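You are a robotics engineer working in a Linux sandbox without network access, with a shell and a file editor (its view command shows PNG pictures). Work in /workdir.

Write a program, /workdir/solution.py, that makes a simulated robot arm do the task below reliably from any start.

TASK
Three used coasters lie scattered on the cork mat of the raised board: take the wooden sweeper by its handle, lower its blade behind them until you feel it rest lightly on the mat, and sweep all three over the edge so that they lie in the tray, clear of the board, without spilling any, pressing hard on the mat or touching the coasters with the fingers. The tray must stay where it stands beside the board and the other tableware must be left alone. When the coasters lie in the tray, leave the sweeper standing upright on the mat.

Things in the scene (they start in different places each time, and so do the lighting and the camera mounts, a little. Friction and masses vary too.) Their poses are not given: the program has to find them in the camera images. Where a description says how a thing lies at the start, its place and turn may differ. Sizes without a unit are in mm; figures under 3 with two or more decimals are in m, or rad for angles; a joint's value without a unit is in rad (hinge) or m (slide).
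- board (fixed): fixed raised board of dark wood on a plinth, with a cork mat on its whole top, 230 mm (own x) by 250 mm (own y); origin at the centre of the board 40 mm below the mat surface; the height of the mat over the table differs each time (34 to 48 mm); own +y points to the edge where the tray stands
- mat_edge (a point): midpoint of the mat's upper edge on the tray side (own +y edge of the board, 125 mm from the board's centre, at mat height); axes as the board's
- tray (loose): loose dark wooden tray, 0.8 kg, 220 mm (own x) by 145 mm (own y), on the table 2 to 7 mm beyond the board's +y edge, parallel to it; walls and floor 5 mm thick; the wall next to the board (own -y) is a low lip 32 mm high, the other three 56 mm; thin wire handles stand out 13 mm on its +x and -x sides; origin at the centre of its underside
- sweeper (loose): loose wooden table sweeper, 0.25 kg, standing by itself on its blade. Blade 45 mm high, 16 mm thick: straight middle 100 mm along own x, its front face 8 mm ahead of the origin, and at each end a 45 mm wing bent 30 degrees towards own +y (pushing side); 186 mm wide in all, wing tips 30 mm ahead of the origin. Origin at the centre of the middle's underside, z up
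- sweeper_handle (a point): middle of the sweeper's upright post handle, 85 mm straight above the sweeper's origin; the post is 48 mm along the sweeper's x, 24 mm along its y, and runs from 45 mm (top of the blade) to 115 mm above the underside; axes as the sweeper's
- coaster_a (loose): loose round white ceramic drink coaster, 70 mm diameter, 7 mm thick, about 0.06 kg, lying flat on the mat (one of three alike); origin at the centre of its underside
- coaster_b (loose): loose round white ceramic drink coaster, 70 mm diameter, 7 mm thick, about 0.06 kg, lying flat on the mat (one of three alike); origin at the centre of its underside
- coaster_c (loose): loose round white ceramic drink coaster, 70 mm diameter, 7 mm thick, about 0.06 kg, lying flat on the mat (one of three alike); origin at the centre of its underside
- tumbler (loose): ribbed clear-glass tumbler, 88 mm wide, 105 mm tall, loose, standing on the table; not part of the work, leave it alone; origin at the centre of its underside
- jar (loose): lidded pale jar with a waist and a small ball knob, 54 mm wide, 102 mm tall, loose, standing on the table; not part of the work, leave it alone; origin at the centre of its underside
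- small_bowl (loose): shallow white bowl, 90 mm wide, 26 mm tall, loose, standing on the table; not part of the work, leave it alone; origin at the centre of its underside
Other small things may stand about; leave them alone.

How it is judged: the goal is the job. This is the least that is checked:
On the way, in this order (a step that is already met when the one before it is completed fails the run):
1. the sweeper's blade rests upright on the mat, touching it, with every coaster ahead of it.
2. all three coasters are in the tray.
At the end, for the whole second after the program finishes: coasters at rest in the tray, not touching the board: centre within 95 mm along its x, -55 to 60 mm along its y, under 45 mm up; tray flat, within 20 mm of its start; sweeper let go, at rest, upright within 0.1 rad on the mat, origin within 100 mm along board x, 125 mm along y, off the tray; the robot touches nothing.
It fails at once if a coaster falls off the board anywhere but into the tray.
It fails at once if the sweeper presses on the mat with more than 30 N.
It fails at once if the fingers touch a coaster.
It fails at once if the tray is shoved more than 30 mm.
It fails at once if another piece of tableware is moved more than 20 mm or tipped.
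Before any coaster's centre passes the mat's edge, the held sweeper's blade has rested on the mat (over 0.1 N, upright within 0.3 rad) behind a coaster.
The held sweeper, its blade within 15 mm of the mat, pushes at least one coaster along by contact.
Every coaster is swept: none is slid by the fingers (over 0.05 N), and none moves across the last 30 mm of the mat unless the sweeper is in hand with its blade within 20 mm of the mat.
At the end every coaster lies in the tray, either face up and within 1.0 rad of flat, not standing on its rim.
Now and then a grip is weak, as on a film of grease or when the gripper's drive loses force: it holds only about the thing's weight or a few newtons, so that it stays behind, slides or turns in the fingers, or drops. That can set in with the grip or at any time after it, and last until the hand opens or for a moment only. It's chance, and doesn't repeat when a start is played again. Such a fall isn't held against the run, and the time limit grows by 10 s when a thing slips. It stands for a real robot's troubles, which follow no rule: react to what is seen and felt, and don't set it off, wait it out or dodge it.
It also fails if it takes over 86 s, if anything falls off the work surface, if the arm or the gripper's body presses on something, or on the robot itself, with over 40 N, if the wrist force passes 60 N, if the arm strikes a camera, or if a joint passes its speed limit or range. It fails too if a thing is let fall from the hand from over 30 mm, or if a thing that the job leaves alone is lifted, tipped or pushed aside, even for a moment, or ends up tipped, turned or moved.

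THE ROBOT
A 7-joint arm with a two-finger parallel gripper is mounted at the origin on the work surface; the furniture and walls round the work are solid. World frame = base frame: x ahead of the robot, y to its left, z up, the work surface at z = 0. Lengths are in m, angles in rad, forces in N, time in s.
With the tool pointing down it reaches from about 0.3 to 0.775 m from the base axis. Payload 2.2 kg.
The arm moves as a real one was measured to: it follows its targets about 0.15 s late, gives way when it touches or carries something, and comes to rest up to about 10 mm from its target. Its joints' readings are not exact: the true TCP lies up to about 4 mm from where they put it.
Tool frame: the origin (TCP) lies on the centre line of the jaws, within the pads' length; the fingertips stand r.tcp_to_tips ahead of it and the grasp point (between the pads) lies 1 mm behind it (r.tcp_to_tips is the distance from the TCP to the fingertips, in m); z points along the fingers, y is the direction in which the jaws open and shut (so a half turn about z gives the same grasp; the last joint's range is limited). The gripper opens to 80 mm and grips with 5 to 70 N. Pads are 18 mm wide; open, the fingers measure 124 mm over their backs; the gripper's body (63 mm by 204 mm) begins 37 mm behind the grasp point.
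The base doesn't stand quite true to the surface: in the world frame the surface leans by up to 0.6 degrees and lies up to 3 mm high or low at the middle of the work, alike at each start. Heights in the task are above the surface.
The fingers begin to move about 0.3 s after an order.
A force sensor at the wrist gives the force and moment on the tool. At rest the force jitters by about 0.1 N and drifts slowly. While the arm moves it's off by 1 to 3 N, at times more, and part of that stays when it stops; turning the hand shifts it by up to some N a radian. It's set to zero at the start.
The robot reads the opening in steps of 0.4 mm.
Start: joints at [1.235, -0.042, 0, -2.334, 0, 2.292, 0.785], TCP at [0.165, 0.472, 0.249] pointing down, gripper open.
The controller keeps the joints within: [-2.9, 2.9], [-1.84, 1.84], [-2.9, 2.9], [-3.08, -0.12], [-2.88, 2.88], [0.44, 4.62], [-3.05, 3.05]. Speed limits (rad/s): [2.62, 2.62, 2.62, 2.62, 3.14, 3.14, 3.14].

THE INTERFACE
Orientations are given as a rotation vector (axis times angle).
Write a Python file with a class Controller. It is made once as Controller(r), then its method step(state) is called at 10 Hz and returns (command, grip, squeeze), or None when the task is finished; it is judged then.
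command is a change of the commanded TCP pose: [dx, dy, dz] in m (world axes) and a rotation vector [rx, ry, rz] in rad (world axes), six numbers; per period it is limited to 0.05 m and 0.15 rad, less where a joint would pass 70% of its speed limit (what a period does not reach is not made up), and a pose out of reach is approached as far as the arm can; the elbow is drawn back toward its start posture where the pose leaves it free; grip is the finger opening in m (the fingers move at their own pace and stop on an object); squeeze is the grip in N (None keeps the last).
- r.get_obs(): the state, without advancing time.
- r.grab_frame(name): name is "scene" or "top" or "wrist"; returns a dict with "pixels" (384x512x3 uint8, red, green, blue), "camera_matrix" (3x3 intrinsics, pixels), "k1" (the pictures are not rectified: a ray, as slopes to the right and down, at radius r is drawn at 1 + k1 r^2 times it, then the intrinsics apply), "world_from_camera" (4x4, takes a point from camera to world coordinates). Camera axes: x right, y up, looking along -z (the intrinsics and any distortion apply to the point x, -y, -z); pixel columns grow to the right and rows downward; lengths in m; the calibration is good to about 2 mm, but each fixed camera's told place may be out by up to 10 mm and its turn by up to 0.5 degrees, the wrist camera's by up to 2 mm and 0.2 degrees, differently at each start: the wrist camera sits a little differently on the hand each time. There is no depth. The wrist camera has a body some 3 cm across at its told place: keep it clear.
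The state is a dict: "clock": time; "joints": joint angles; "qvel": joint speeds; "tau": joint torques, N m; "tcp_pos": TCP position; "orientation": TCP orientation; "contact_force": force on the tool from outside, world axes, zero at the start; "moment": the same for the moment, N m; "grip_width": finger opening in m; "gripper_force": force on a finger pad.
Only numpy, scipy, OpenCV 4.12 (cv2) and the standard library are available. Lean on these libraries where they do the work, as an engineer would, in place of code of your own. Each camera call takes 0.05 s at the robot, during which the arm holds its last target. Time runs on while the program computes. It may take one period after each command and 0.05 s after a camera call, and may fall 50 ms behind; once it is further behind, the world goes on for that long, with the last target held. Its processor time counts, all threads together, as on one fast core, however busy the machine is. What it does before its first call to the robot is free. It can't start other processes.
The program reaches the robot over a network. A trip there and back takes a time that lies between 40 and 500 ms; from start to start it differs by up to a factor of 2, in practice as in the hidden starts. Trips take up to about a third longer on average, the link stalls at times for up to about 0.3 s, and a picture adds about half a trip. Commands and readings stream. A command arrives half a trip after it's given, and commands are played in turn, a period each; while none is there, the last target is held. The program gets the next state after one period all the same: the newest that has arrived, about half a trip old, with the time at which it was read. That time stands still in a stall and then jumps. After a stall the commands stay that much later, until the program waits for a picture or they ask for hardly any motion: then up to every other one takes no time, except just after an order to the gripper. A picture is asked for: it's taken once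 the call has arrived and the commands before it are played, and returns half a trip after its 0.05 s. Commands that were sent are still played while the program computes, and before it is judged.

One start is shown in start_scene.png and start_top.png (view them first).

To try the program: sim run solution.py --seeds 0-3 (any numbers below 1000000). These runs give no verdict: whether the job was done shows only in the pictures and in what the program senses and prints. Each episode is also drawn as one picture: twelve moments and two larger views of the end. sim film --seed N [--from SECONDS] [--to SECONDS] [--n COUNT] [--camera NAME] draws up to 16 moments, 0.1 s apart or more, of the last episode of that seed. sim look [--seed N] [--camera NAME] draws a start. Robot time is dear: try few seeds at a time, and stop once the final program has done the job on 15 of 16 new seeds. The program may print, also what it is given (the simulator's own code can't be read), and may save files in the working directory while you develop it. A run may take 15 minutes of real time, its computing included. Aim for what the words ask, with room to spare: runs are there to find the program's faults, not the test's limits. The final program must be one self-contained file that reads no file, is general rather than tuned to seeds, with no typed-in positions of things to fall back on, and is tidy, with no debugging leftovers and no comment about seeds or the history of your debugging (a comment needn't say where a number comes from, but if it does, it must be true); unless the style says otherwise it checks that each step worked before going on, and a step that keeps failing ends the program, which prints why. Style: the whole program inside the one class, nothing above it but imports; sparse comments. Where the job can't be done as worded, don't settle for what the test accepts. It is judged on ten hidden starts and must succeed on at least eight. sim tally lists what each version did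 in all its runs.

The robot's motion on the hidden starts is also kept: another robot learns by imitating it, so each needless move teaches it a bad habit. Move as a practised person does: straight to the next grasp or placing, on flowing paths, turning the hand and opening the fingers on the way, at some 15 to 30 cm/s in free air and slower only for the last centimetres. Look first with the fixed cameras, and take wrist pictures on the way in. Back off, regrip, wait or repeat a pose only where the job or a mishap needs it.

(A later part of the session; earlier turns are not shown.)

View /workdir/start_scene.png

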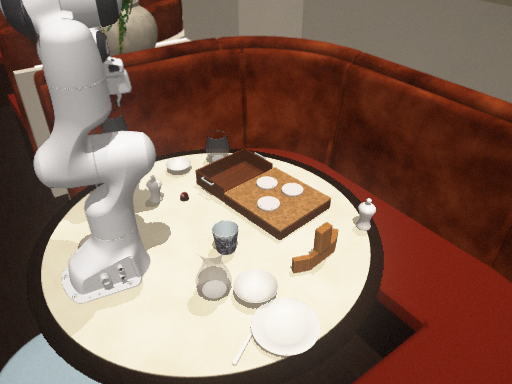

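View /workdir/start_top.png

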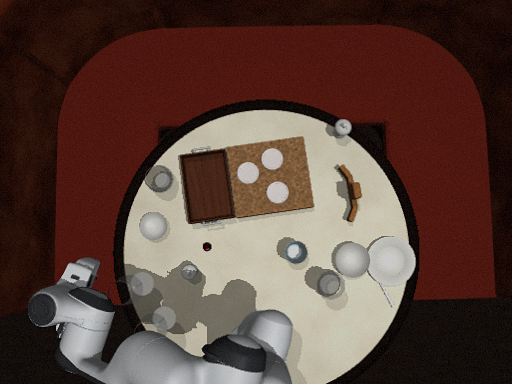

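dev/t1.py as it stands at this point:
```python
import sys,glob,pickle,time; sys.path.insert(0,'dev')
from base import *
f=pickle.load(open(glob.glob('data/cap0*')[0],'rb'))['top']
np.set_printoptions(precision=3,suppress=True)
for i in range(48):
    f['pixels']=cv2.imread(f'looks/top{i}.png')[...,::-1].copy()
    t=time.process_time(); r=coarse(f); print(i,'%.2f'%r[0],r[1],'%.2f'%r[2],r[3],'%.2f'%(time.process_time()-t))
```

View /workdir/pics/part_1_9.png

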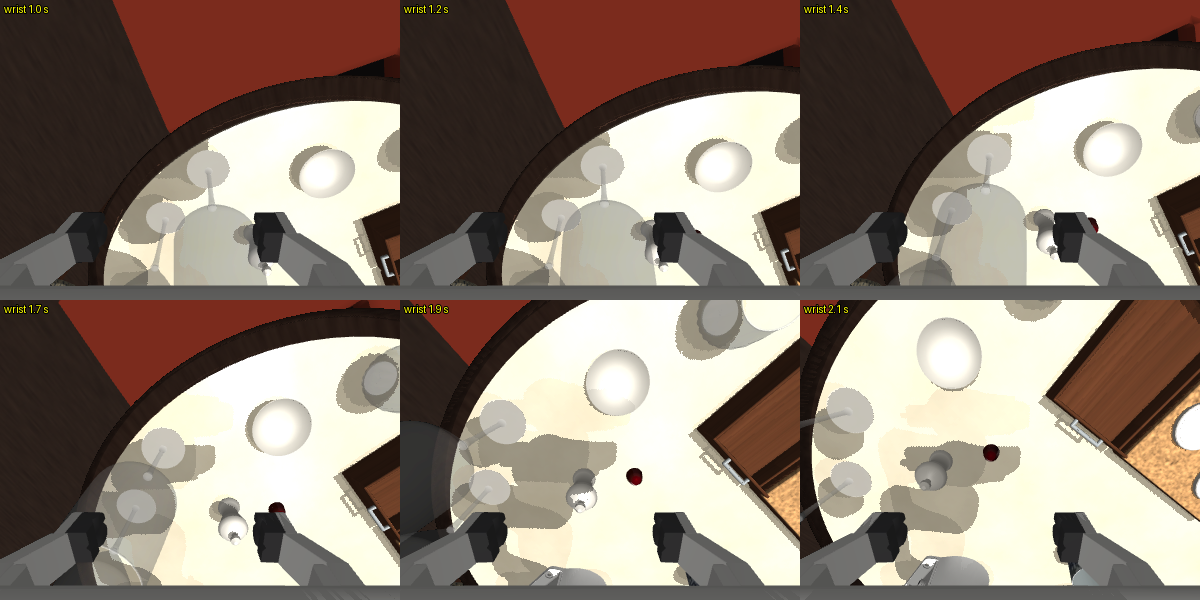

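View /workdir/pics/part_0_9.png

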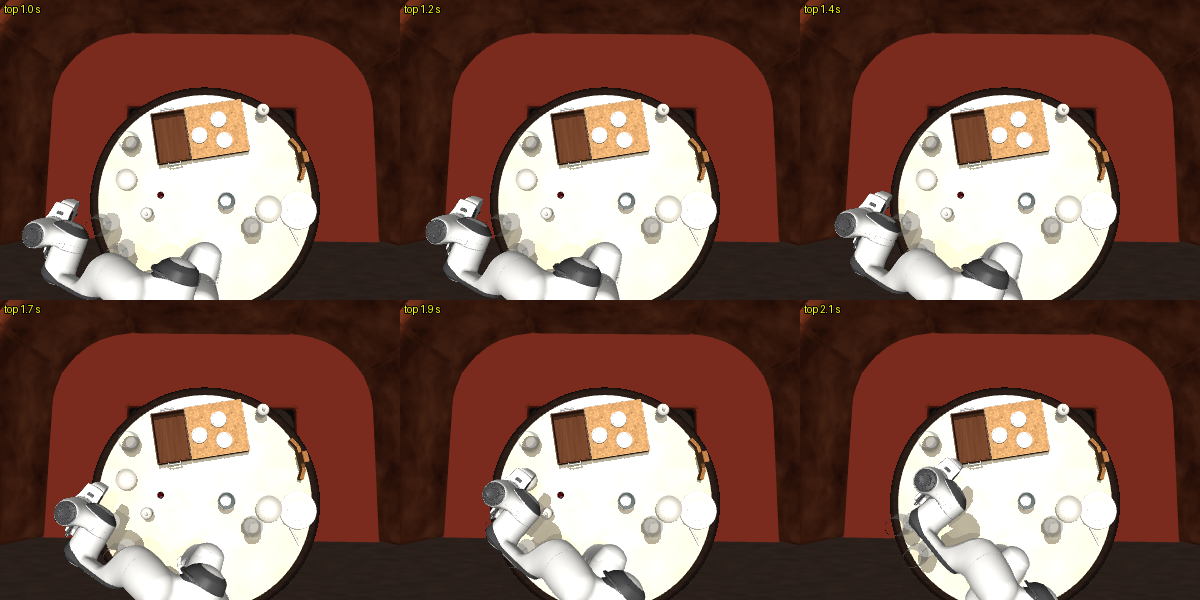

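```bash
cd /workdir; cat > dev/vision.txt <<'E'
    # ---------------------------------------------------------------- geometry

    @staticmethod
    def pose(x=0.0, y=0.0, z=0.0, yaw=0.0, tilt=(0.0, 0.0)):
        T = np.eye(4)
        T[:3, :3] = (Rotation.from_rotvec([0, 0, yaw]) * Rotation.from_rotvec([*tilt, 0])).as_matrix()
        T[:3, 3] = x, y, z
        return T

    @staticmethod
    def nudge(q):
        T = np.eye(4)
        T[:3, :3] = cv2.Rodrigues(np.asarray(q[3:], float))[0]
        T[:3, 3] = q[:3]
        return T

    @staticmethod
    def apply(T, points):
        return np.asarray(points) @ T[:3, :3].T + T[:3, 3]

    @staticmethod
    def yaw_of(T):
        return np.arctan2(T[1, 0], T[0, 0])

    # ------------------------------------------------------------------ vision

    def project(self, frame, points):
        c = self.apply(np.linalg.inv(frame["world_from_camera"]), points)
        ray = c[..., :2] * [1, -1] / np.maximum(-c[..., 2:], 1e-3)
        ray *= 1 + frame["k1"] * np.minimum((ray * ray).sum(-1, keepdims=True), 3)
        K = frame["camera_matrix"]
        return ray * [K[0, 0], K[1, 1]] + K[:2, 2]

    @staticmethod
    def sample(image, pixels):
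        return cv2.remap(image, pixels.astype(np.float32), None, cv2.INTER_LINEAR)

    def plan_view(self, frame, T, xs, ys):
        """The picture as it falls on the xy plane of T, and that plane's grid."""
        grid = np.stack(np.meshgrid(xs, ys, [0.0], indexing="ij"), -1)[:, :, 0]
        return self.sample(frame["pixels"], self.project(frame, self.apply(T, grid))).astype(np.float32), grid

    @staticmethod
    def orange(image):
        red, green, blue = cv2.split(image)
        return (np.clip(((red - blue) / (red + 1) - 0.3) / 0.15, 0, 1)
                * np.clip(((green - blue) / (abs(red - blue) + 1) - 0.15) / 0.1, 0, 1)
                * np.clip((green - 35) / 35, 0, 1))

    @staticmethod
    def match(image, grid, half, paint):
        """Best score, place and turn of a painted template in a plan view."""
        cell = grid[1, 0, 0] - grid[0, 0, 0]
        n = round(half / cell)
        x, y = np.mgrid[-n:n + 1, -n:n + 1] * cell
        image = cv2.copyMakeBorder(image, n, n, n, n, cv2.BORDER_CONSTANT)
        found = []
        for a in np.radians(np.arange(-180, 180, 5)):
            t = paint(x * np.cos(a) + y * np.sin(a), y * np.cos(a) - x * np.sin(a)).astype(np.float32)
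            _, score, _, (j, i) = cv2.minMaxLoc(cv2.matchTemplate(image, t, cv2.TM_CCORR))
            found.append((score / t[t > 0].sum(), grid[i, j, 0], grid[i, j, 1], a))
        return max(found)

    def spot_board(self, frame):
        def paint(x, y):
            mat = (abs(x) < 0.115) & (abs(y) < 0.125)
            tray = (abs(x) < 0.11) & (abs(y - 0.202) < 0.07)
            ring = (abs(x) < 0.14) & (abs(y) < 0.155) & ~mat
            return np.dstack([1.0 * mat - ring, 0.5 * tray - 0.5 * mat])

        view, grid = self.plan_view(frame, self.pose(z=0.041), np.arange(0, 0.8, 0.008), np.arange(-0.6, 0.6, 0.008))
        dark = np.clip((90 - view[..., 1]) / 30, 0, 1)
        score, x, y, yaw = self.match(np.dstack([self.orange(view), dark]), grid, 0.3, paint)
        return self.pose(x, y, 0.041, yaw) if score > 0.4 else None

    def spot_sweeper(self, frame):
        def paint(x, y):
            off = abs(y - np.maximum(abs(x) - 0.052, 0) * 0.577)
            blade = (off < 0.009) & (abs(x) < 0.092)
            return 1.0 * blade - 0.4 * ((off < 0.028) & (abs(abs(x) - 0.07) < 0.04) & ~blade)

        view, grid = self.plan_view(frame, self.pose(z=0.045), np.arange(0.15, 0.8, 0.004), np.arange(-0.6, 0.6, 0.004))
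        on_board = self.apply(np.linalg.inv(self.board), grid)
        free = (abs(on_board[..., 0]) > 0.125) | (abs(on_board[..., 1] - 0.077) > 0.212)
        score, x, y, yaw = self.match(self.orange(view) * free, grid, 0.12, paint)
        return self.pose(x, y, 0, yaw) if score > 0.25 else None

    @staticmethod
    def box_edges(T, half, spacing=0.005):
        """Points on a box's edges, the edges' directions and the normals of the two faces at each."""
        rows, axes = [], np.eye(3)
        for k, a, b in itertools.product(range(3), (-1, 1), (-1, 1)):
            i, j = (k + 1) % 3, (k + 2) % 3
            for s in np.linspace(0.003 - half[k], half[k] - 0.003, max(int(2 * half[k] / spacing), 2)):
                rows.append([s * axes[k] + a * half[i] * axes[i] + b * half[j] * axes[j],
                             axes[k], a * axes[i], b * axes[j]])
        rows = np.array(rows) @ T[:3, :3].T
        rows[:, 0] += T[:3, 3]
        return rows

    def hidden(self, eye, points, boxes):
        """Which points have one of the boxes between them and the eye."""
        out = np.zeros(len(points), bool)
        for T, half in boxes:
            inverse = np.linalg.inv(T)
            e = self.apply(inverse, eye)
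            ray = self.apply(inverse, points) - e + 1e-9
            a, b = (np.negative(half) - e) / ray, (half - e) / ray
            out |= np.minimum(a, b).max(1) < np.minimum(np.maximum(a, b).min(1), 1)
        return out

    def finger_boxes(self, frame):
        return [(frame["hand"] @ self.pose(0, side * (frame["width"] / 2 + 0.018), -0.03), (0.015, 0.019, 0.042))
                for side in (-1, 1)]

    def sweeper_edges(self, frame, T):
        eye = self.apply(np.linalg.inv(T), frame["world_from_camera"][:3, 3])
        keep = []
        for k, rows in enumerate(self.part_edges):
            facing = np.einsum("nij,nj->ni", rows[:, 2:], eye - rows[:, 0]) > 0
            others = [(P, np.add(h, 0.0005)) for i, (P, h) in enumerate(self.parts) if i != k]
            keep.append(rows[(facing.sum(1) == 1) & ~self.hidden(eye, rows[:, 0], others)])
        rows = np.vstack(keep)
        return rows[:, 0], rows[:, 1]

    def in_sight(self, frame, points):
        pixels = self.project(frame, points)
        inside = (pixels > 4).all(1) & (pixels < [507, 370]).all(1)
        return inside & ~self.hidden(frame["world_from_camera"][:3, 3], points, self.finger_boxes(frame))

    def fit(self, frame, image, T, edges, spread, reaches):
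        """Move a model's edges onto the picture's; returns its pose and the share of edge points matched.

        spread is the prior on the six pose changes in the model's own axes, reaches the searches in pixels.
        """
        q, spread = np.zeros(6), np.array(spread)
        for reach in reaches:
            now = T @ self.nudge(q)
            points, along = edges(frame, now)
            seen = self.in_sight(frame, self.apply(now, points))
            if seen.sum() < 15:
                return T, 0.0
            points, along = points[seen], along[seen]
            pixels = self.project(frame, self.apply(now, points))
            tangent = self.project(frame, self.apply(now, points + 0.001 * along)) - pixels
            tangent /= np.linalg.norm(tangent, axis=1, keepdims=True) + 1e-9
            normal = tangent[:, ::-1] * [1, -1]
            steps = np.arange(-reach - 1, reach + 1.1, 0.5)
            line = pixels[:, None] + steps[:, None] * normal[:, None]
            profile = sum(self.sample(image, line + s * tangent[:, None]) for s in (-3, -1.5, 0, 1.5, 3)) / 5
            contrast = np.linalg.norm(profile[:, 4:] - profile[:, :-4], axis=2)
            steps = steps[2:-2]
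            peak = np.argmax(np.minimum(contrast, 0.5 + 0.1 * contrast) * (1 - 0.4 * (steps / reach) ** 2), 1)
            good = (contrast[np.arange(len(peak)), peak] > 0.12) & (abs(steps[peak]) < reach)
            target = pixels + steps[peak, None] * normal

            def misses(v):
                moved = self.project(frame, self.apply(T @ self.nudge(v), points))
                return ((moved - target) * normal).sum(1)[good]

            def residuals(v):
                d = misses(v) / max(reach / 4, 1)
                return np.r_[np.sign(d) * np.sqrt(np.log1p(d * d)), v / spread]

            q = least_squares(residuals, q, x_scale=spread, method="lm", max_nfev=50).x
        return T @ self.nudge(q), (abs(misses(q)) < 1.5).sum() / len(points)

    @staticmethod
    def edge_image(frame):
        """Log colours, with brightness played down so that shadows count for less."""
        red, green, blue = cv2.split(np.log(cv2.GaussianBlur(frame["pixels"], (0, 0), 0.7).astype(np.float32) + 15))
        return np.dstack([1.5 * (red - blue), 1.5 * (red - green), 0.6 * green])

    def fit_mat(self, frame, T):
        rows = self.box_edges(np.eye(4), (0.115, 0.125, 0.004))
        rows = rows[(rows[:, 0, 2] > 0.0035)]
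        outline = rows[:, 0] * [1, 1, 0], rows[:, 1]
        return self.fit(frame, self.edge_image(frame), T, lambda *_: outline,
                        (0.02, 0.02, 0.006, 0.002, 0.002, 0.1), (16, 8, 4, 3))

    def fit_sweeper(self, frame, T, spread, reaches=(12, 8, 5, 3)):
        return self.fit(frame, self.edge_image(frame), T, self.sweeper_edges, spread, reaches)
E
cat > dev/head.txt <<'E'
import itertools

import cv2
import numpy as np
from scipy.optimize import least_squares
from scipy.spatial.transform import Rotation


class Controller:
    def __init__(self, r):
        self.parts = [(self.pose(0, 0, 0.0225), (0.05, 0.008, 0.0225)), (self.pose(0, 0, 0.08), (0.024, 0.012, 0.035))]
        self.parts += [(self.pose(s * 0.0695, 0.01125, 0.0225, s * np.pi / 6), (0.0225, 0.008, 0.0225)) for s in (-1, 1)]
        self.part_edges = [self.box_edges(*part) for part in self.parts]

E
cat dev/head.txt dev/vision.txt > dev/v.py
cat > dev/t3.py <<'E'
import sys,glob,pickle,time; sys.path.insert(0,'dev')
from v import *
np.set_printoptions(precision=1,suppress=True,linewidth=200)
c=Controller(None)
def show(T): return np.r_[T[:3,3]*1e3,np.degrees(Rotation.from_matrix(T[:3,:3]).as_rotvec())]
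def draw(im,f,P,col):
    for u in c.project(f,P[c.in_sight(f,P)]): cv2.circle(im,tuple(np.round((u+.5)*1.5-.5).astype(int)),1,col,-1)
rows=[]
for fn in sorted(glob.glob('data/mv*')):
    log,fr=pickle.load(open(fn,'rb'))
    c.board=B=c.spot_board(fr[0][1]); S=c.spot_sweeper(fr[0][1]); print(show(B),show(S))
    row=[]
    for i in (2,3,4,5):
        _,f,st=fr[i]; H=np.eye(4); H[:3,:3]=Rotation.from_rotvec(st['orientation']).as_matrix(); H[:3,3]=st['tcp_pos']; f['hand']=H; f['width']=.08
        im=cv2.resize(f['pixels'][...,::-1],None,fx=1.5,fy=1.5)
        t=time.process_time()
        if i<4:
            B2,q=c.fit_mat(f,B); print('  mat',show(B2),'%.2f'%q)
            r=c.box_edges(np.eye(4),(.115,.125,0.0001))[:,0]; draw(im,f,c.apply(B2,r),(0,255,0))
            S0=S.copy(); S0[:2,3]+=B2[:2,3]-B[:2,3]
        S2,q=c.fit_sweeper(f,S0,(.02,.02,.003,.003,.003,.1)); print('  sw',show(S2),'%.2f'%q,'%.3f'%(time.process_time()-t)); S0=S2
        draw(im,f,c.apply(S2,c.sweeper_edges(f,S2)[0]),(255,255,0))
        if i in (2,5): row.append(im)
    rows.append(np.hstack(row))
cv2.imwrite('m.png',np.vstack(rows))
E
OMP_NUM_THREADS=1 python3 dev/t3.py; python3 -c "import mujoco"
```

View /workdir/m.png

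```text
[560. -64.  41.   0.   0.  15.] [ 474. -356.    0.    0.    0.   10.]
  mat [571.8 -75.5  44.1   0.    0.   13.4] 1.00
  sw [ 478.5 -375.9   -4.8   -0.2   -0.1    7.5] 0.87 0.050
  mat [571.8 -75.6  44.2   0.    0.   13.5] 1.00
  sw [ 478.4 -376.2   -4.9   -0.2   -0.1    7.5] 0.85 0.047
  sw [ 480.  -373.3   -3.3   -0.5    0.     8.2] 0.80 0.024
  sw [ 478.4 -374.    -3.9   -0.5    0.     7.9] 0.77 0.045
[ 536. -104.   41.    0.    0.    0.] [ 410. -304.    0.    0.    0.    0.]
  mat [ 548.1 -102.4   45.9    0.     0.     1.1] 1.00
  sw [ 418.  -310.2   -6.3   -0.2   -0.     0.5] 0.82 0.048
  mat [ 548.2 -102.5   46.     0.     0.     1.2] 1.00
  sw [ 417.9 -310.9   -8.1   -0.2    0.     0.6] 0.84 0.053
  sw [ 416.3 -307.8   -8.2   -0.2    0.     0. ] 0.94 0.024
  sw [ 416.3 -307.8   -8.1   -0.2    0.     0.1] 0.92 0.022
[568. -64.  41.   0.   0.  10.] [ 454. -420.    0.    0.    0.   15.]
  mat [564.6 -70.3  44.7   0.    0.    9.8] 1.00
  sw [ 440.8 -433.3   -3.3   -0.1   -0.    12.4] 0.92 0.041
  mat [564.6 -70.3  44.7   0.    0.    9.8] 1.00
  sw [ 440.7 -433.2   -3.2   -0.1   -0.    12.2] 0.95 0.042
  sw [ 440.4 -431.6   -4.5   -0.1   -0.    13.4] 0.94 0.022
  sw [ 440.9 -431.2   -3.1   -0.     0.    13.6] 0.87 0.023
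```

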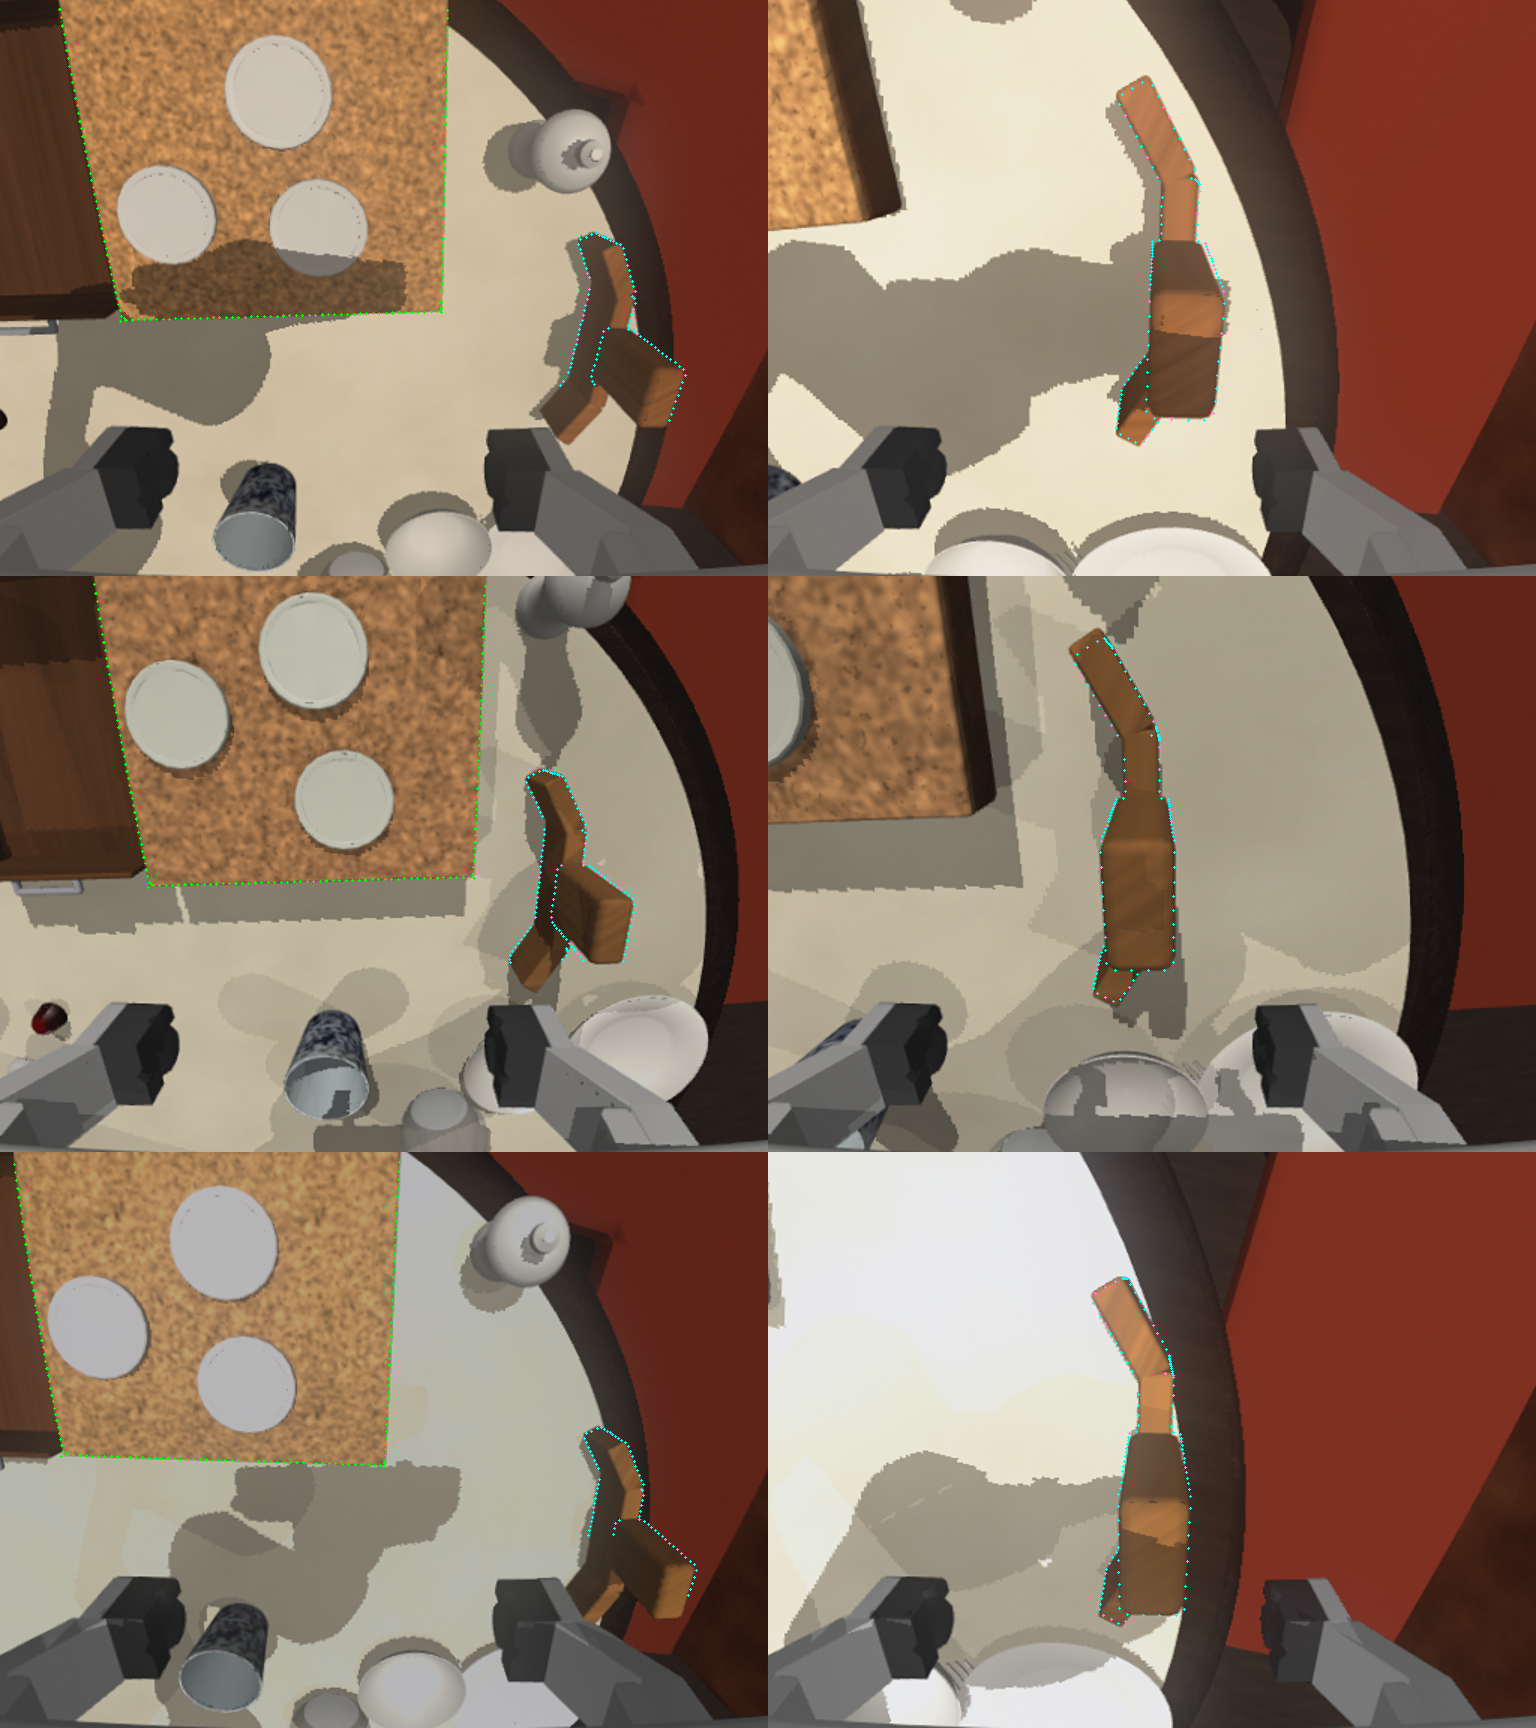

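```bash
cd /workdir; python3 - <<'E'
s=open('dev/vision.txt').read()
a=s.index('    def sweeper_edges'); b=s.index('    def in_sight')
s=s[:a]+'''    def outline(self, frame, T, model):
        """Points on the outline of a model made of rounded boxes, and the outline's directions there."""
        eye = self.apply(np.linalg.inv(T), frame["world_from_camera"][:3, 3])
        points, along = [], []
        for k, (_, _, radius, rows) in enumerate(model):
            facing = np.einsum("nij,nj->ni", rows[:, 2:], eye - rows[:, 0]) > 0
            others = [(P, np.add(half, 0.0005)) for i, (P, half, _, _) in enumerate(model) if i != k]
            rows = rows[(facing.sum(1) == 1) & ~self.hidden(eye, rows[:, 0], others)]
            corner = rows[:, 2] + rows[:, 3]
            out = np.cross(eye - rows[:, 0], rows[:, 1])
            out *= (np.sign((out * corner).sum(1)) / np.linalg.norm(out, axis=1))[:, None]
            points.append(rows[:, 0] + radius * (out - corner))
            along.append(rows[:, 1])
        return np.vstack(points), np.vstack(along)

'''+s[b:]
s=s.replace('''    @staticmethod
    def box_edges(T, half, spacing=0.005):
        """Points on a box's edges, the edges' directions and the normals of the two faces at each."""
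''','''    @staticmethod
    def box(T, half, radius=0.0, spacing=0.005):
        """A model part; each row holds an edge point, the edge's direction and its two faces' normals."""
''').replace("        rows[:, 0] += T[:3, 3]\n        return rows\n","        rows[:, 0] += T[:3, 3]\n        return T, half, radius, rows\n")
s=s.replace("def fit(self, frame, image, T, edges, spread, reaches)","def fit(self, frame, model, T, spread, reaches)").replace("edges(frame, now)","self.outline(frame, now, model)").replace("self.sample(image, line","self.sample(frame[\"colours\"], line")
s=s[:s.index('    @staticmethod\n    def edge_image')]+'''    def look(self, camera):
        frame = dict(self.r.grab_frame(camera))
        state = self.r.get_obs()
        frame["hand"], frame["width"] = self.hand_pose(state), state["grip_width"]
        # Log colours, with brightness played down so that shadows count for less.
        red, green, blue = cv2.split(np.log(cv2.GaussianBlur(frame["pixels"], (0, 0), 0.7).astype(np.float32) + 15))
        frame["colours"] = np.dstack([1.5 * (red - blue), 1.5 * (red - green), 0.6 * green])
        return frame

    def hand_pose(self, state):
        return self.nudge(np.r_[state["tcp_pos"], state["orientation"]])

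    @staticmethod
    def white(image):
        return np.clip(((image[..., 2] + 1) / (image[..., 0] + 1) - 0.6) / 0.15, 0, 1) * np.clip((image[..., 2] - 30) / 20, 0, 1)

    def find_coasters(self, frame):
        """Centres of the coasters on the mat, in the board's axes."""
        view, grid = self.plan_view(frame, self.board @ self.pose(z=0.005),
                                    np.arange(-0.113, 0.114, 0.002), np.arange(-0.123, 0.124, 0.002))
        disc = (np.hypot(*np.mgrid[-18:19, -18:19]) < 17.5).astype(np.float32)
        cover = cv2.filter2D(self.white(view), -1, disc / disc.sum(), borderType=cv2.BORDER_CONSTANT)
        centres = []
        while len(centres) < 3 and cover.max() > 0.5:
            centres.append(grid[np.unravel_index(cover.argmax(), cover.shape)][:2])
            cover[np.linalg.norm(grid[..., :2] - centres[-1], axis=2) < 0.062] = 0
        return np.reshape(centres, (-1, 2))

    def find_tableware(self, frame):
        """Round things standing on the table, as rows of x, y and radius."""
        view, grid = self.plan_view(frame, self.pose(z=0.07), np.arange(0.1, 0.8, 0.003), np.arange(-0.6, 0.3, 0.003))
        grey = cv2.GaussianBlur(np.log(view.mean(2) + 15), (0, 0), 0.8)
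        slope = cv2.Sobel(grey, -1, 0, 1) + 1j * cv2.Sobel(grey, -1, 1, 0)
        lines = slope ** 2 / (abs(slope) ** 2 + 0.02)
        x, y = np.mgrid[-18:19, -18:19] * 0.003
        radii, scores = np.arange(0.024, 0.047, 0.003), []
        for radius in radii:
            ring = np.exp(-((np.hypot(x, y) - radius) / 0.003) ** 2 + 2j * np.arctan2(x, y)[...].T)
            ring /= abs(ring).sum()
            scores.append(sum(cv2.filter2D(part(lines).astype(np.float32), -1, part(ring)) for part in (np.real, np.imag)))
        best, size = np.max(scores, 0), radii[np.argmax(scores, 0)]
        peaks = (best > 0.55) & (best == cv2.dilate(best, np.ones((15, 15))))
        return np.c_[grid[peaks][:, :2], size[peaks], best[peaks]]
'''
s=s.replace("np.arctan2(x, y)[...].T","np.arctan2(y, x)")
s=s.replace('''    def orange(image):''','''    def orange(image, bright=70):''').replace("np.clip((green - 35) / 35, 0, 1)","np.clip(2 * green / bright - 1, 0, 1)").replace("self.orange(view) * free","self.orange(view, 50) * free")
open('dev/vision.txt','w').write(s)
h=open('dev/head.txt').read()
h=h[:h.index("        self.parts =")]+'''        self.r = r
        self.mat_model = [self.box(np.eye(4), (0.115, 0.125, 0.0001))]
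        self.tray_model = [self.box(self.pose(z=0.028), (0.11, 0.0725, 0.028))]
        self.sweeper_model = [self.box(self.pose(z=0.0225), (0.05, 0.008, 0.0225), 0.002),
                              self.box(self.pose(z=0.08), (0.024, 0.012, 0.035), 0.004)]
        self.sweeper_model += [self.box(self.pose(s * 0.0695, 0.01125, 0.0225, s * np.pi / 6),
                                        (0.0225, 0.008, 0.0225), 0.002) for s in (-1, 1)]

'''
open('dev/head.txt','w').write(h)
E
cat dev/head.txt dev/vision.txt > dev/v.py
cat > dev/t4.py <<'E'
import sys,glob,pickle,time; sys.path.insert(0,'dev')
from v import *
np.set_printoptions(precision=1,suppress=True,linewidth=200)
def show(T): return np.r_[T[:3,3]*1e3,np.degrees(Rotation.from_matrix(T[:3,:3]).as_rotvec())]
class R:
    def grab_frame(s,n): return s.f
    def get_obs(s): return s.st
r=R(); c=Controller(r)
for fn in sorted(glob.glob('data/mv*')):
    log,fr=pickle.load(open(fn,'rb'))
    _,r.f,r.st=fr[0]; f=c.look(0)
    c.board=B=c.spot_board(f); S=c.spot_sweeper(f)
    for i in (2,3,4,5):
        _,r.f,r.st=fr[i]; f=c.look(0)
        if i<4:
            B2,q=c.fit(f,c.mat_model,B,(0.02, 0.02, 0.006, 0.002, 0.002, 0.1), (16, 8, 4, 3)); c.board=B2; print('  mat',show(B2),'%.2f'%q,c.find_coasters(f).ravel()*1e3)
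            S0=S.copy(); S0[:2,3]+=B2[:2,3]-B[:2,3]
        S2,q=c.fit(f,c.sweeper_model,S0,(.02,.02,.003,.003,.003,.1),(12,8,5,3)); print('  sw',show(S2),'%.2f'%q); S0=S2
_,r.f,r.st=fr[0]; out=[]
for i in range(48):
    r.f['pixels']=cv2.imread(f'looks/top{i}.png')[...,::-1].copy(); f=c.look(0)
    c.board=B=c.spot_board(f)
    c.board,q=c.fit(f,c.mat_model,B,(0.02, 0.02, 0.001, 0.002, 0.002, 0.1), (5,3,2))
    S=c.spot_sweeper(f); S2,q3=c.fit(f,c.sweeper_model,S,(.01,.01,.001,.002,.002,.1),(3,2,2))
    T,q2=c.fit(f,c.tray_model,c.board@c.pose(0,.202,-.041),(0.01, 0.002, 0.001, 0.002, 0.002, 0.01), (5,3,2))
    t=c.find_tableware(f)
    print(i,'%.2f %.2f %.2f'%(q,q2,q3),show(np.linalg.inv(c.board)@T)[:2],c.find_coasters(f).ravel()*1e3,show(S2)[[0,1,5]],(show(S2)-show(S))[[0,1,5]],t[(t[:,0]>.5)&(t[:,1]<-.2)].ravel()*1e3)
    im=f['pixels'][...,::-1].copy()
    for x,y,rad,_ in t: cv2.circle(im,tuple(c.project(f,np.array([x,y,.07])).astype(int)),int(rad*325),(0,255,0),1)
    for u in c.project(f,c.apply(S2,c.outline(f,S2,c.sweeper_model)[0])): im[int(u[1]+.5),int(u[0]+.5)]=(255,255,0)
    out.append(im[100:290,160:420])
cv2.imwrite('m.png',np.vstack([np.hstack(out[i*6:i*6+6]) for i in range(8)]))
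E
OMP_NUM_THREADS=1 python3 dev/t4.py
```

View /workdir/m.png

```text
  mat [571.8 -75.5  44.    0.    0.   13.4] 1.00 [-47. -35. -35.  73.  43. -13.]
  sw [ 480.7 -373.1   -0.6   -0.    -0.     8.2] 0.89
  mat [571.8 -75.6  44.    0.    0.   13.5] 1.00 [-47. -35. -35.  73.  43. -15.]
  sw [ 480.7 -373.2   -0.6   -0.     0.     8.1] 0.89
  sw [ 479.9 -373.    -0.4   -0.3    0.     8. ] 0.93
  sw [ 479.5 -373.3   -0.8   -0.3    0.     7.9] 0.95
  mat [ 548.1 -102.4   45.8    0.     0.     1.1] 1.00 [-53. -29.   9.  81.  45. -15.]
  sw [ 419.6 -308.5   -2.9   -0.     0.     0.5] 0.91
  mat [ 548.2 -102.5   45.9    0.     0.     1.2] 1.00 [-53. -29.   9.  81.  45. -15.]
  sw [ 419.4 -308.9   -3.6   -0.     0.     0.6] 0.93
  sw [ 418.7 -307.3   -2.5    0.1    0.     0.4] 0.97
  sw [ 418.6 -307.4   -2.2    0.1    0.     0.3] 0.97
  mat [564.6 -70.3  44.6   0.    0.    9.8] 1.00 [-55. -23. -17.  79.  39. -13.]
  sw [ 443.3 -430.8    0.1   -0.    -0.    13.2] 0.95
  mat [564.6 -70.3  44.7   0.    0.    9.8] 1.00 [-55. -23. -17.  79.  39. -13.]
  sw [ 443.3 -430.9    0.2    0.     0.    13.2] 0.93
  sw [ 441.4 -430.9   -0.6    0.1    0.1   13.4] 0.98
  sw [ 441.5 -430.6    0.     0.1    0.1   13.4] 0.93
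0 1.00 1.00 0.96 [ -1. 202.] [-45. -11.  35.  75.  55. -37.] [ 486.  -336.4    4.1] [-0.  -0.4 -0.9] [ 637.  -276.    24.   927.9]
1 1.00 0.99 0.99 [  3.1 205.3] [-33.  73.  47. -15. -45. -35.] [ 512.5 -345.     8.3] [-1.5 -1.  -1.7] [ 628.  -216.    24.   626.4  658.  -246.    24.   798.4]
2 0.99 1.00 0.95 [  2.5 198.5] [ 43.  73. -49. -21.  47. -21.] [ 452.8 -403.3   -4.4] [ 2.8 -3.3  0.6] [ 649.  -258.    24.   852.9]
3 0.99 1.00 0.97 [  6.6 204.4] [-43. -31.  47. -19. -19.  79.] [ 444.1 -268.1   14.8] [-1.9 -0.1 -0.2] [ 625.  -234.    30.   795.7  649.  -357.    30.   577.4]
4 1.00 1.00 0.95 [ -1.8 205.9] [ 45.  83.  49. -15. -39. -23.] [ 421.8 -222.8    1. ] [ 3.8 -2.8  1. ] [ 625.  -237.    24.   856.6]
5 0.97 0.99 0.98 [  8.5 198.3] [ -9.  69.  47. -13. -51. -13.] [ 447.3 -383.8    7. ] [5.3 0.2 2. ] [ 661.  -201.    24.   859.3]
6 1.00 1.00 0.95 [ -3.7 201.7] [-43. -31. -39.  69.  39.  -9.] [ 473.5 -255.3    8. ] [-4.5 -3.3 -2. ] [ 613.  -267.    24.   749.9]
7 1.00 1.00 0.99 [  6.2 203.8] [-41. -25.  47.  79.  45. -27.] [ 435.6 -312.   -15.6] [ 1.6 -0.  -0.6] [ 661.  -204.    24.   808.3]
8 1.00 1.00 0.99 [ -3.  199.7] [-51. -27. -21.  71.  43. -35.] [ 420.4 -311.5  -14.7] [ 2.4 -3.5  0.3] [ 613.  -267.    24.   806.4]
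9 1.00 1.00 0.96 [ -0.3 197.7] [-51. -27. -15.  75.  41. -17.] [ 449.3 -422.8   13.4] [-4.7 -2.8 -1.6] [ 655.  -264.    24.   910.8]
10 1.00 0.94 0.96 [  2.9 200.3] [-47. -11.  49. -17. -31.  77.] [ 485.6 -308.2    1.5] [ 3.6 -0.2  1.5] [ 655.  -237.    24.   920.3]
11 1.00 1.00 0.96 [  5.7 202.1] [-39. -19.  51. -29.  17.  73.] [ 362.  -202.7    3.7] [-4.  -2.7 -1.3] [ 577.  -264.    24.   552.   643.  -237.    24.   855.8]
12 1.00 1.00 0.99 [  2.9 203.9] [ 41. -29. -39. -13.  -1.  81.] [ 425.  -364.3  -16.9] [-1.  -0.3 -1.9] [ 628.  -204.    30.   749.6]
13 1.00 1.00 0.97 [  7.1 202.3] [-39.  -9.   3.  67.  43. -25.] [ 445.9 -306.2    9.1] [-0.1 -2.2 -0.9] [ 697.  -231.    24.   953.9]
14 1.00 1.00 0.93 [ -0.  203.1] [-23.  75. -45. -23.  51. -19.] [ 434.2 -327.5    7.4] [4.2 0.5 2.4] [ 649.  -228.    24.   879.8]
15 1.00 0.99 0.98 [  0.  207.9] [-47.  -9.  -9.  69.  49. -11.] [ 459.2 -291.5   10.6] [1.2 0.5 0.6] [ 655. -273.   24.  974.]
16 0.99 1.00 1.00 [ -0.2 201.7] [ 17.  63. -51. -17.  43. -19.] [ 467.8 -254.6  -12.3] [ 5.8 -2.6  2.7] [ 613.  -300.    24.   821.1]
17 1.00 1.00 0.90 [  4.8 203.9] [  7.  77.  43.  -9. -43. -35.] [ 515.2 -309.1   11.8] [ 1.2 -1.1  1.8] [ 670. -255.   24.  937.]
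18 0.99 1.00 0.99 [ -4.6 199.5] [-45. -33.  23.  77.  55. -11.] [ 438.1 -410.2   15.8] [ 0.1 -2.2  0.8] [ 646.  -270.    24.   922.6]
19 0.99 1.00 0.98 [  4.3 200. ] [ 47. -19.  -5.  73. -47. -11.] [ 415.5 -304.    11.1] [1.5 0.  1.1] [ 610.  -237.    30.   768.2]
20 1.00 0.99 0.91 [  3.3 205.4] [-43. -23.  29.  63.  45. -33.] [ 475.4 -290.8    8.2] [-2.6 -2.8 -1.8] [ 640.  -249.    24.   676.3]
21 0.99 0.99 1.00 [  0.6 201.2] [ 55. -29. -23.  67. -39. -17.] [ 466.7 -324.    -9.5] [0.7 0.  0.5] [ 634.  -213.    24.   821.8]
22 1.00 1.00 0.99 [  2.5 198.7] [ 47. -27.  -5.  65. -51. -21.] [ 443.6 -325.8    5.4] [ 1.6 -1.8  0.4] [ 619.  -261.    24.   905.6]
23 1.00 1.00 0.93 [ -0.8 199.6] [ 41. -25.   5.  75. -43. -25.] [ 442.2 -381.5   13.7] [ 0.2 -1.5 -1.3] [ 637.  -201.    24.   718.8]
24 0.99 1.00 0.99 [  1.5 202.3] [-41.  69.  55. -39. -43. -15.] [ 421.4 -380.4  -15.4] [-0.6 -0.4 -0.4] [ 652.  -249.    24.   804.7]
25 1.00 1.00 0.88 [  7.5 203.2] [ 45. -13. -51. -29.  11.  81.] [ 431.5 -271.9   -0.2] [ 1.5 -3.9 -0.2] [ 553.  -246.    24.   607.8  646.  -255.    24.   842. ]
26 0.98 1.00 0.96 [ -0.8 200.1] [ 55. -25.   7.  77. -45. -33.] [ 435.5 -356.    15.9] [1.5 0.  0.9] [ 643.  -252.    24.   909.8]
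27 0.98 1.00 0.97 [ -1.6 198.6] [ 53. -13.  25.  65. -47. -13.] [ 446.8 -236.4    8. ] [-3.2 -0.4 -2. ] [ 613.  -213.    24.   637.5  640.  -246.    24.   821.8]
28 1.00 1.00 0.96 [  6.4 203.3] [-45. -17. -27.  73.  53. -37.] [ 388.1 -218.6  -12.9] [ 6.1 -2.6  2.1] [ 598.  -210.    24.   648.   634.  -237.    24.   759.3]
29 1.00 1.00 0.99 [  6.1 205.2] [-53. -29.  55. -13.  31.  73.] [ 411.2 -363.7    9.4] [ 1.2  0.3 -0.6] [ 661.  -216.    24.   945.3]
30 1.00 1.00 0.97 [  0.2 199.4] [ 13.  77.  55. -25. -47. -19.] [ 420.7 -223.4   -3.1] [2.7 0.6 1.9] [ 631.  -231.    27.   576.3]
31 0.99 1.00 0.99 [  4.2 202.9] [ 51. -33. -37. -29. -17.  67.] [ 456.1 -270.1   16.6] [6.1 1.9 1.6] [ 601.  -243.    24.   739.2  634.  -270.    24.   923.6]
32 1.00 1.00 0.97 [ -0.6 200.5] [ -7.  67. -41. -23.  51. -11.] [ 479.1 -211.7   10.6] [5.1 0.3 0.6] [ 634.  -249.    24.   900.8]
33 1.00 1.00 0.99 [  1.3 201. ] [ 43. -29.  29.  61. -49. -25.] [ 431.6 -285.1   15.9] [ 1.6 -1.1  0.9] [ 589.  -201.    24.   656.1  604.  -252.    24.   639.5]
34 1.00 1.00 0.97 [  0.8 199.9] [ 51. -31. -47.  -9.  39.  67.] [ 464.3 -387.7   -5.9] [-1.7  0.3 -0.9] [ 685. -225.   24.  936.]
35 1.00 1.00 0.89 [  8. 205.] [-41. -11.  55. -27. -41.  77.] [ 457.5 -404.5   11.7] [ 3.5 -0.5  1.7] [ 628.  -255.    24.   854.4]
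36 1.00 1.00 0.95 [ -3.3 201.6] [-27.  71.  51. -11. -47. -35.] [ 446.2 -287.4    3.6] [-3.8 -3.4 -1.4] [ 652.  -243.    24.   926.4]
37 0.99 1.00 0.98 [  1.7 200.8] [ 45. -35. -49. -37. -19.  75.] [ 420.4 -390.1    8.4] [-1.6 -2.1 -1.6] [ 616.  -270.    24.   888.4]
38 1.00 1.00 0.99 [ -3.8 204.9] [ -7.  73.  53. -17. -47. -23.] [ 422.5 -314.3    3.6] [-3.5 -2.3 -1.4] [ 637.  -276.    24.   961.2]
39 1.00 1.00 0.96 [  1. 198.] [-39. -21.   7.  81.  43. -31.] [ 458.2 -257.3   11.3] [ 4.2 -1.3  1.3] [ 679.  -234.    24.   864.9]
40 0.99 1.00 0.99 [ -0.6 202.4] [ 51. -35. -25.  81. -45. -15.] [ 401.8 -381.1   -4.6] [-0.2 -1.1  0.4] [ 607.  -270.    24.   828.1]
41 1.00 1.00 0.94 [ -2.5 206.4] [ 45. -23.  41.  67. -49. -17.] [ 426.3 -225.8   15.1] [ 0.3 -1.8  0.1] [ 601.  -258.    24.   748.2]
42 1.00 1.00 0.97 [  7.4 200. ] [  7.  65.  51. -15. -51. -25.] [ 446.9 -382.9    9.3] [ 0.9  1.1 -0.7] [ 622.  -255.    24.   914.5]
43 1.00 1.00 0.99 [  0.1 204.9] [-47. -23. -17.  83.  45. -29.] [ 459.  -330.9   18.3] [-3.  -2.9 -1.7] [ 673. -231.   24.  922.]
44 0.99 1.00 0.96 [  7.3 198.2] [-43. -23.  55. -15.  29.  79.] [ 500.9 -281.1   -9.7] [ 2.9 -1.1  0.3] [ 652. -273.   24.  861.]
45 0.99 1.00 0.95 [  0.9 200.5] [ 29.  79.  51. -23. -47. -19.] [ 474.2 -334.6   -3.9] [ 0.2 -2.6  1.1] [ 655.  -219.    24.   827.6]
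46 1.00 1.00 0.93 [ -1.3 206.3] [-37.  65. -45. -17.  53. -35.] [ 489.  -345.1    5.6] [ 3.  -1.1  0.6] [ 634.  -351.    45.   620.2  655.  -279.    24.   911.2]
47 1.00 1.00 1.00 [ -2.4 206.3] [ 49. -13. -45. -31. -15.  79.] [ 454.8 -277.3   10.8] [ 0.8 -1.3  0.8] [ 655.  -369.    33.   564.3  664.  -270.    24.   948.1]
```

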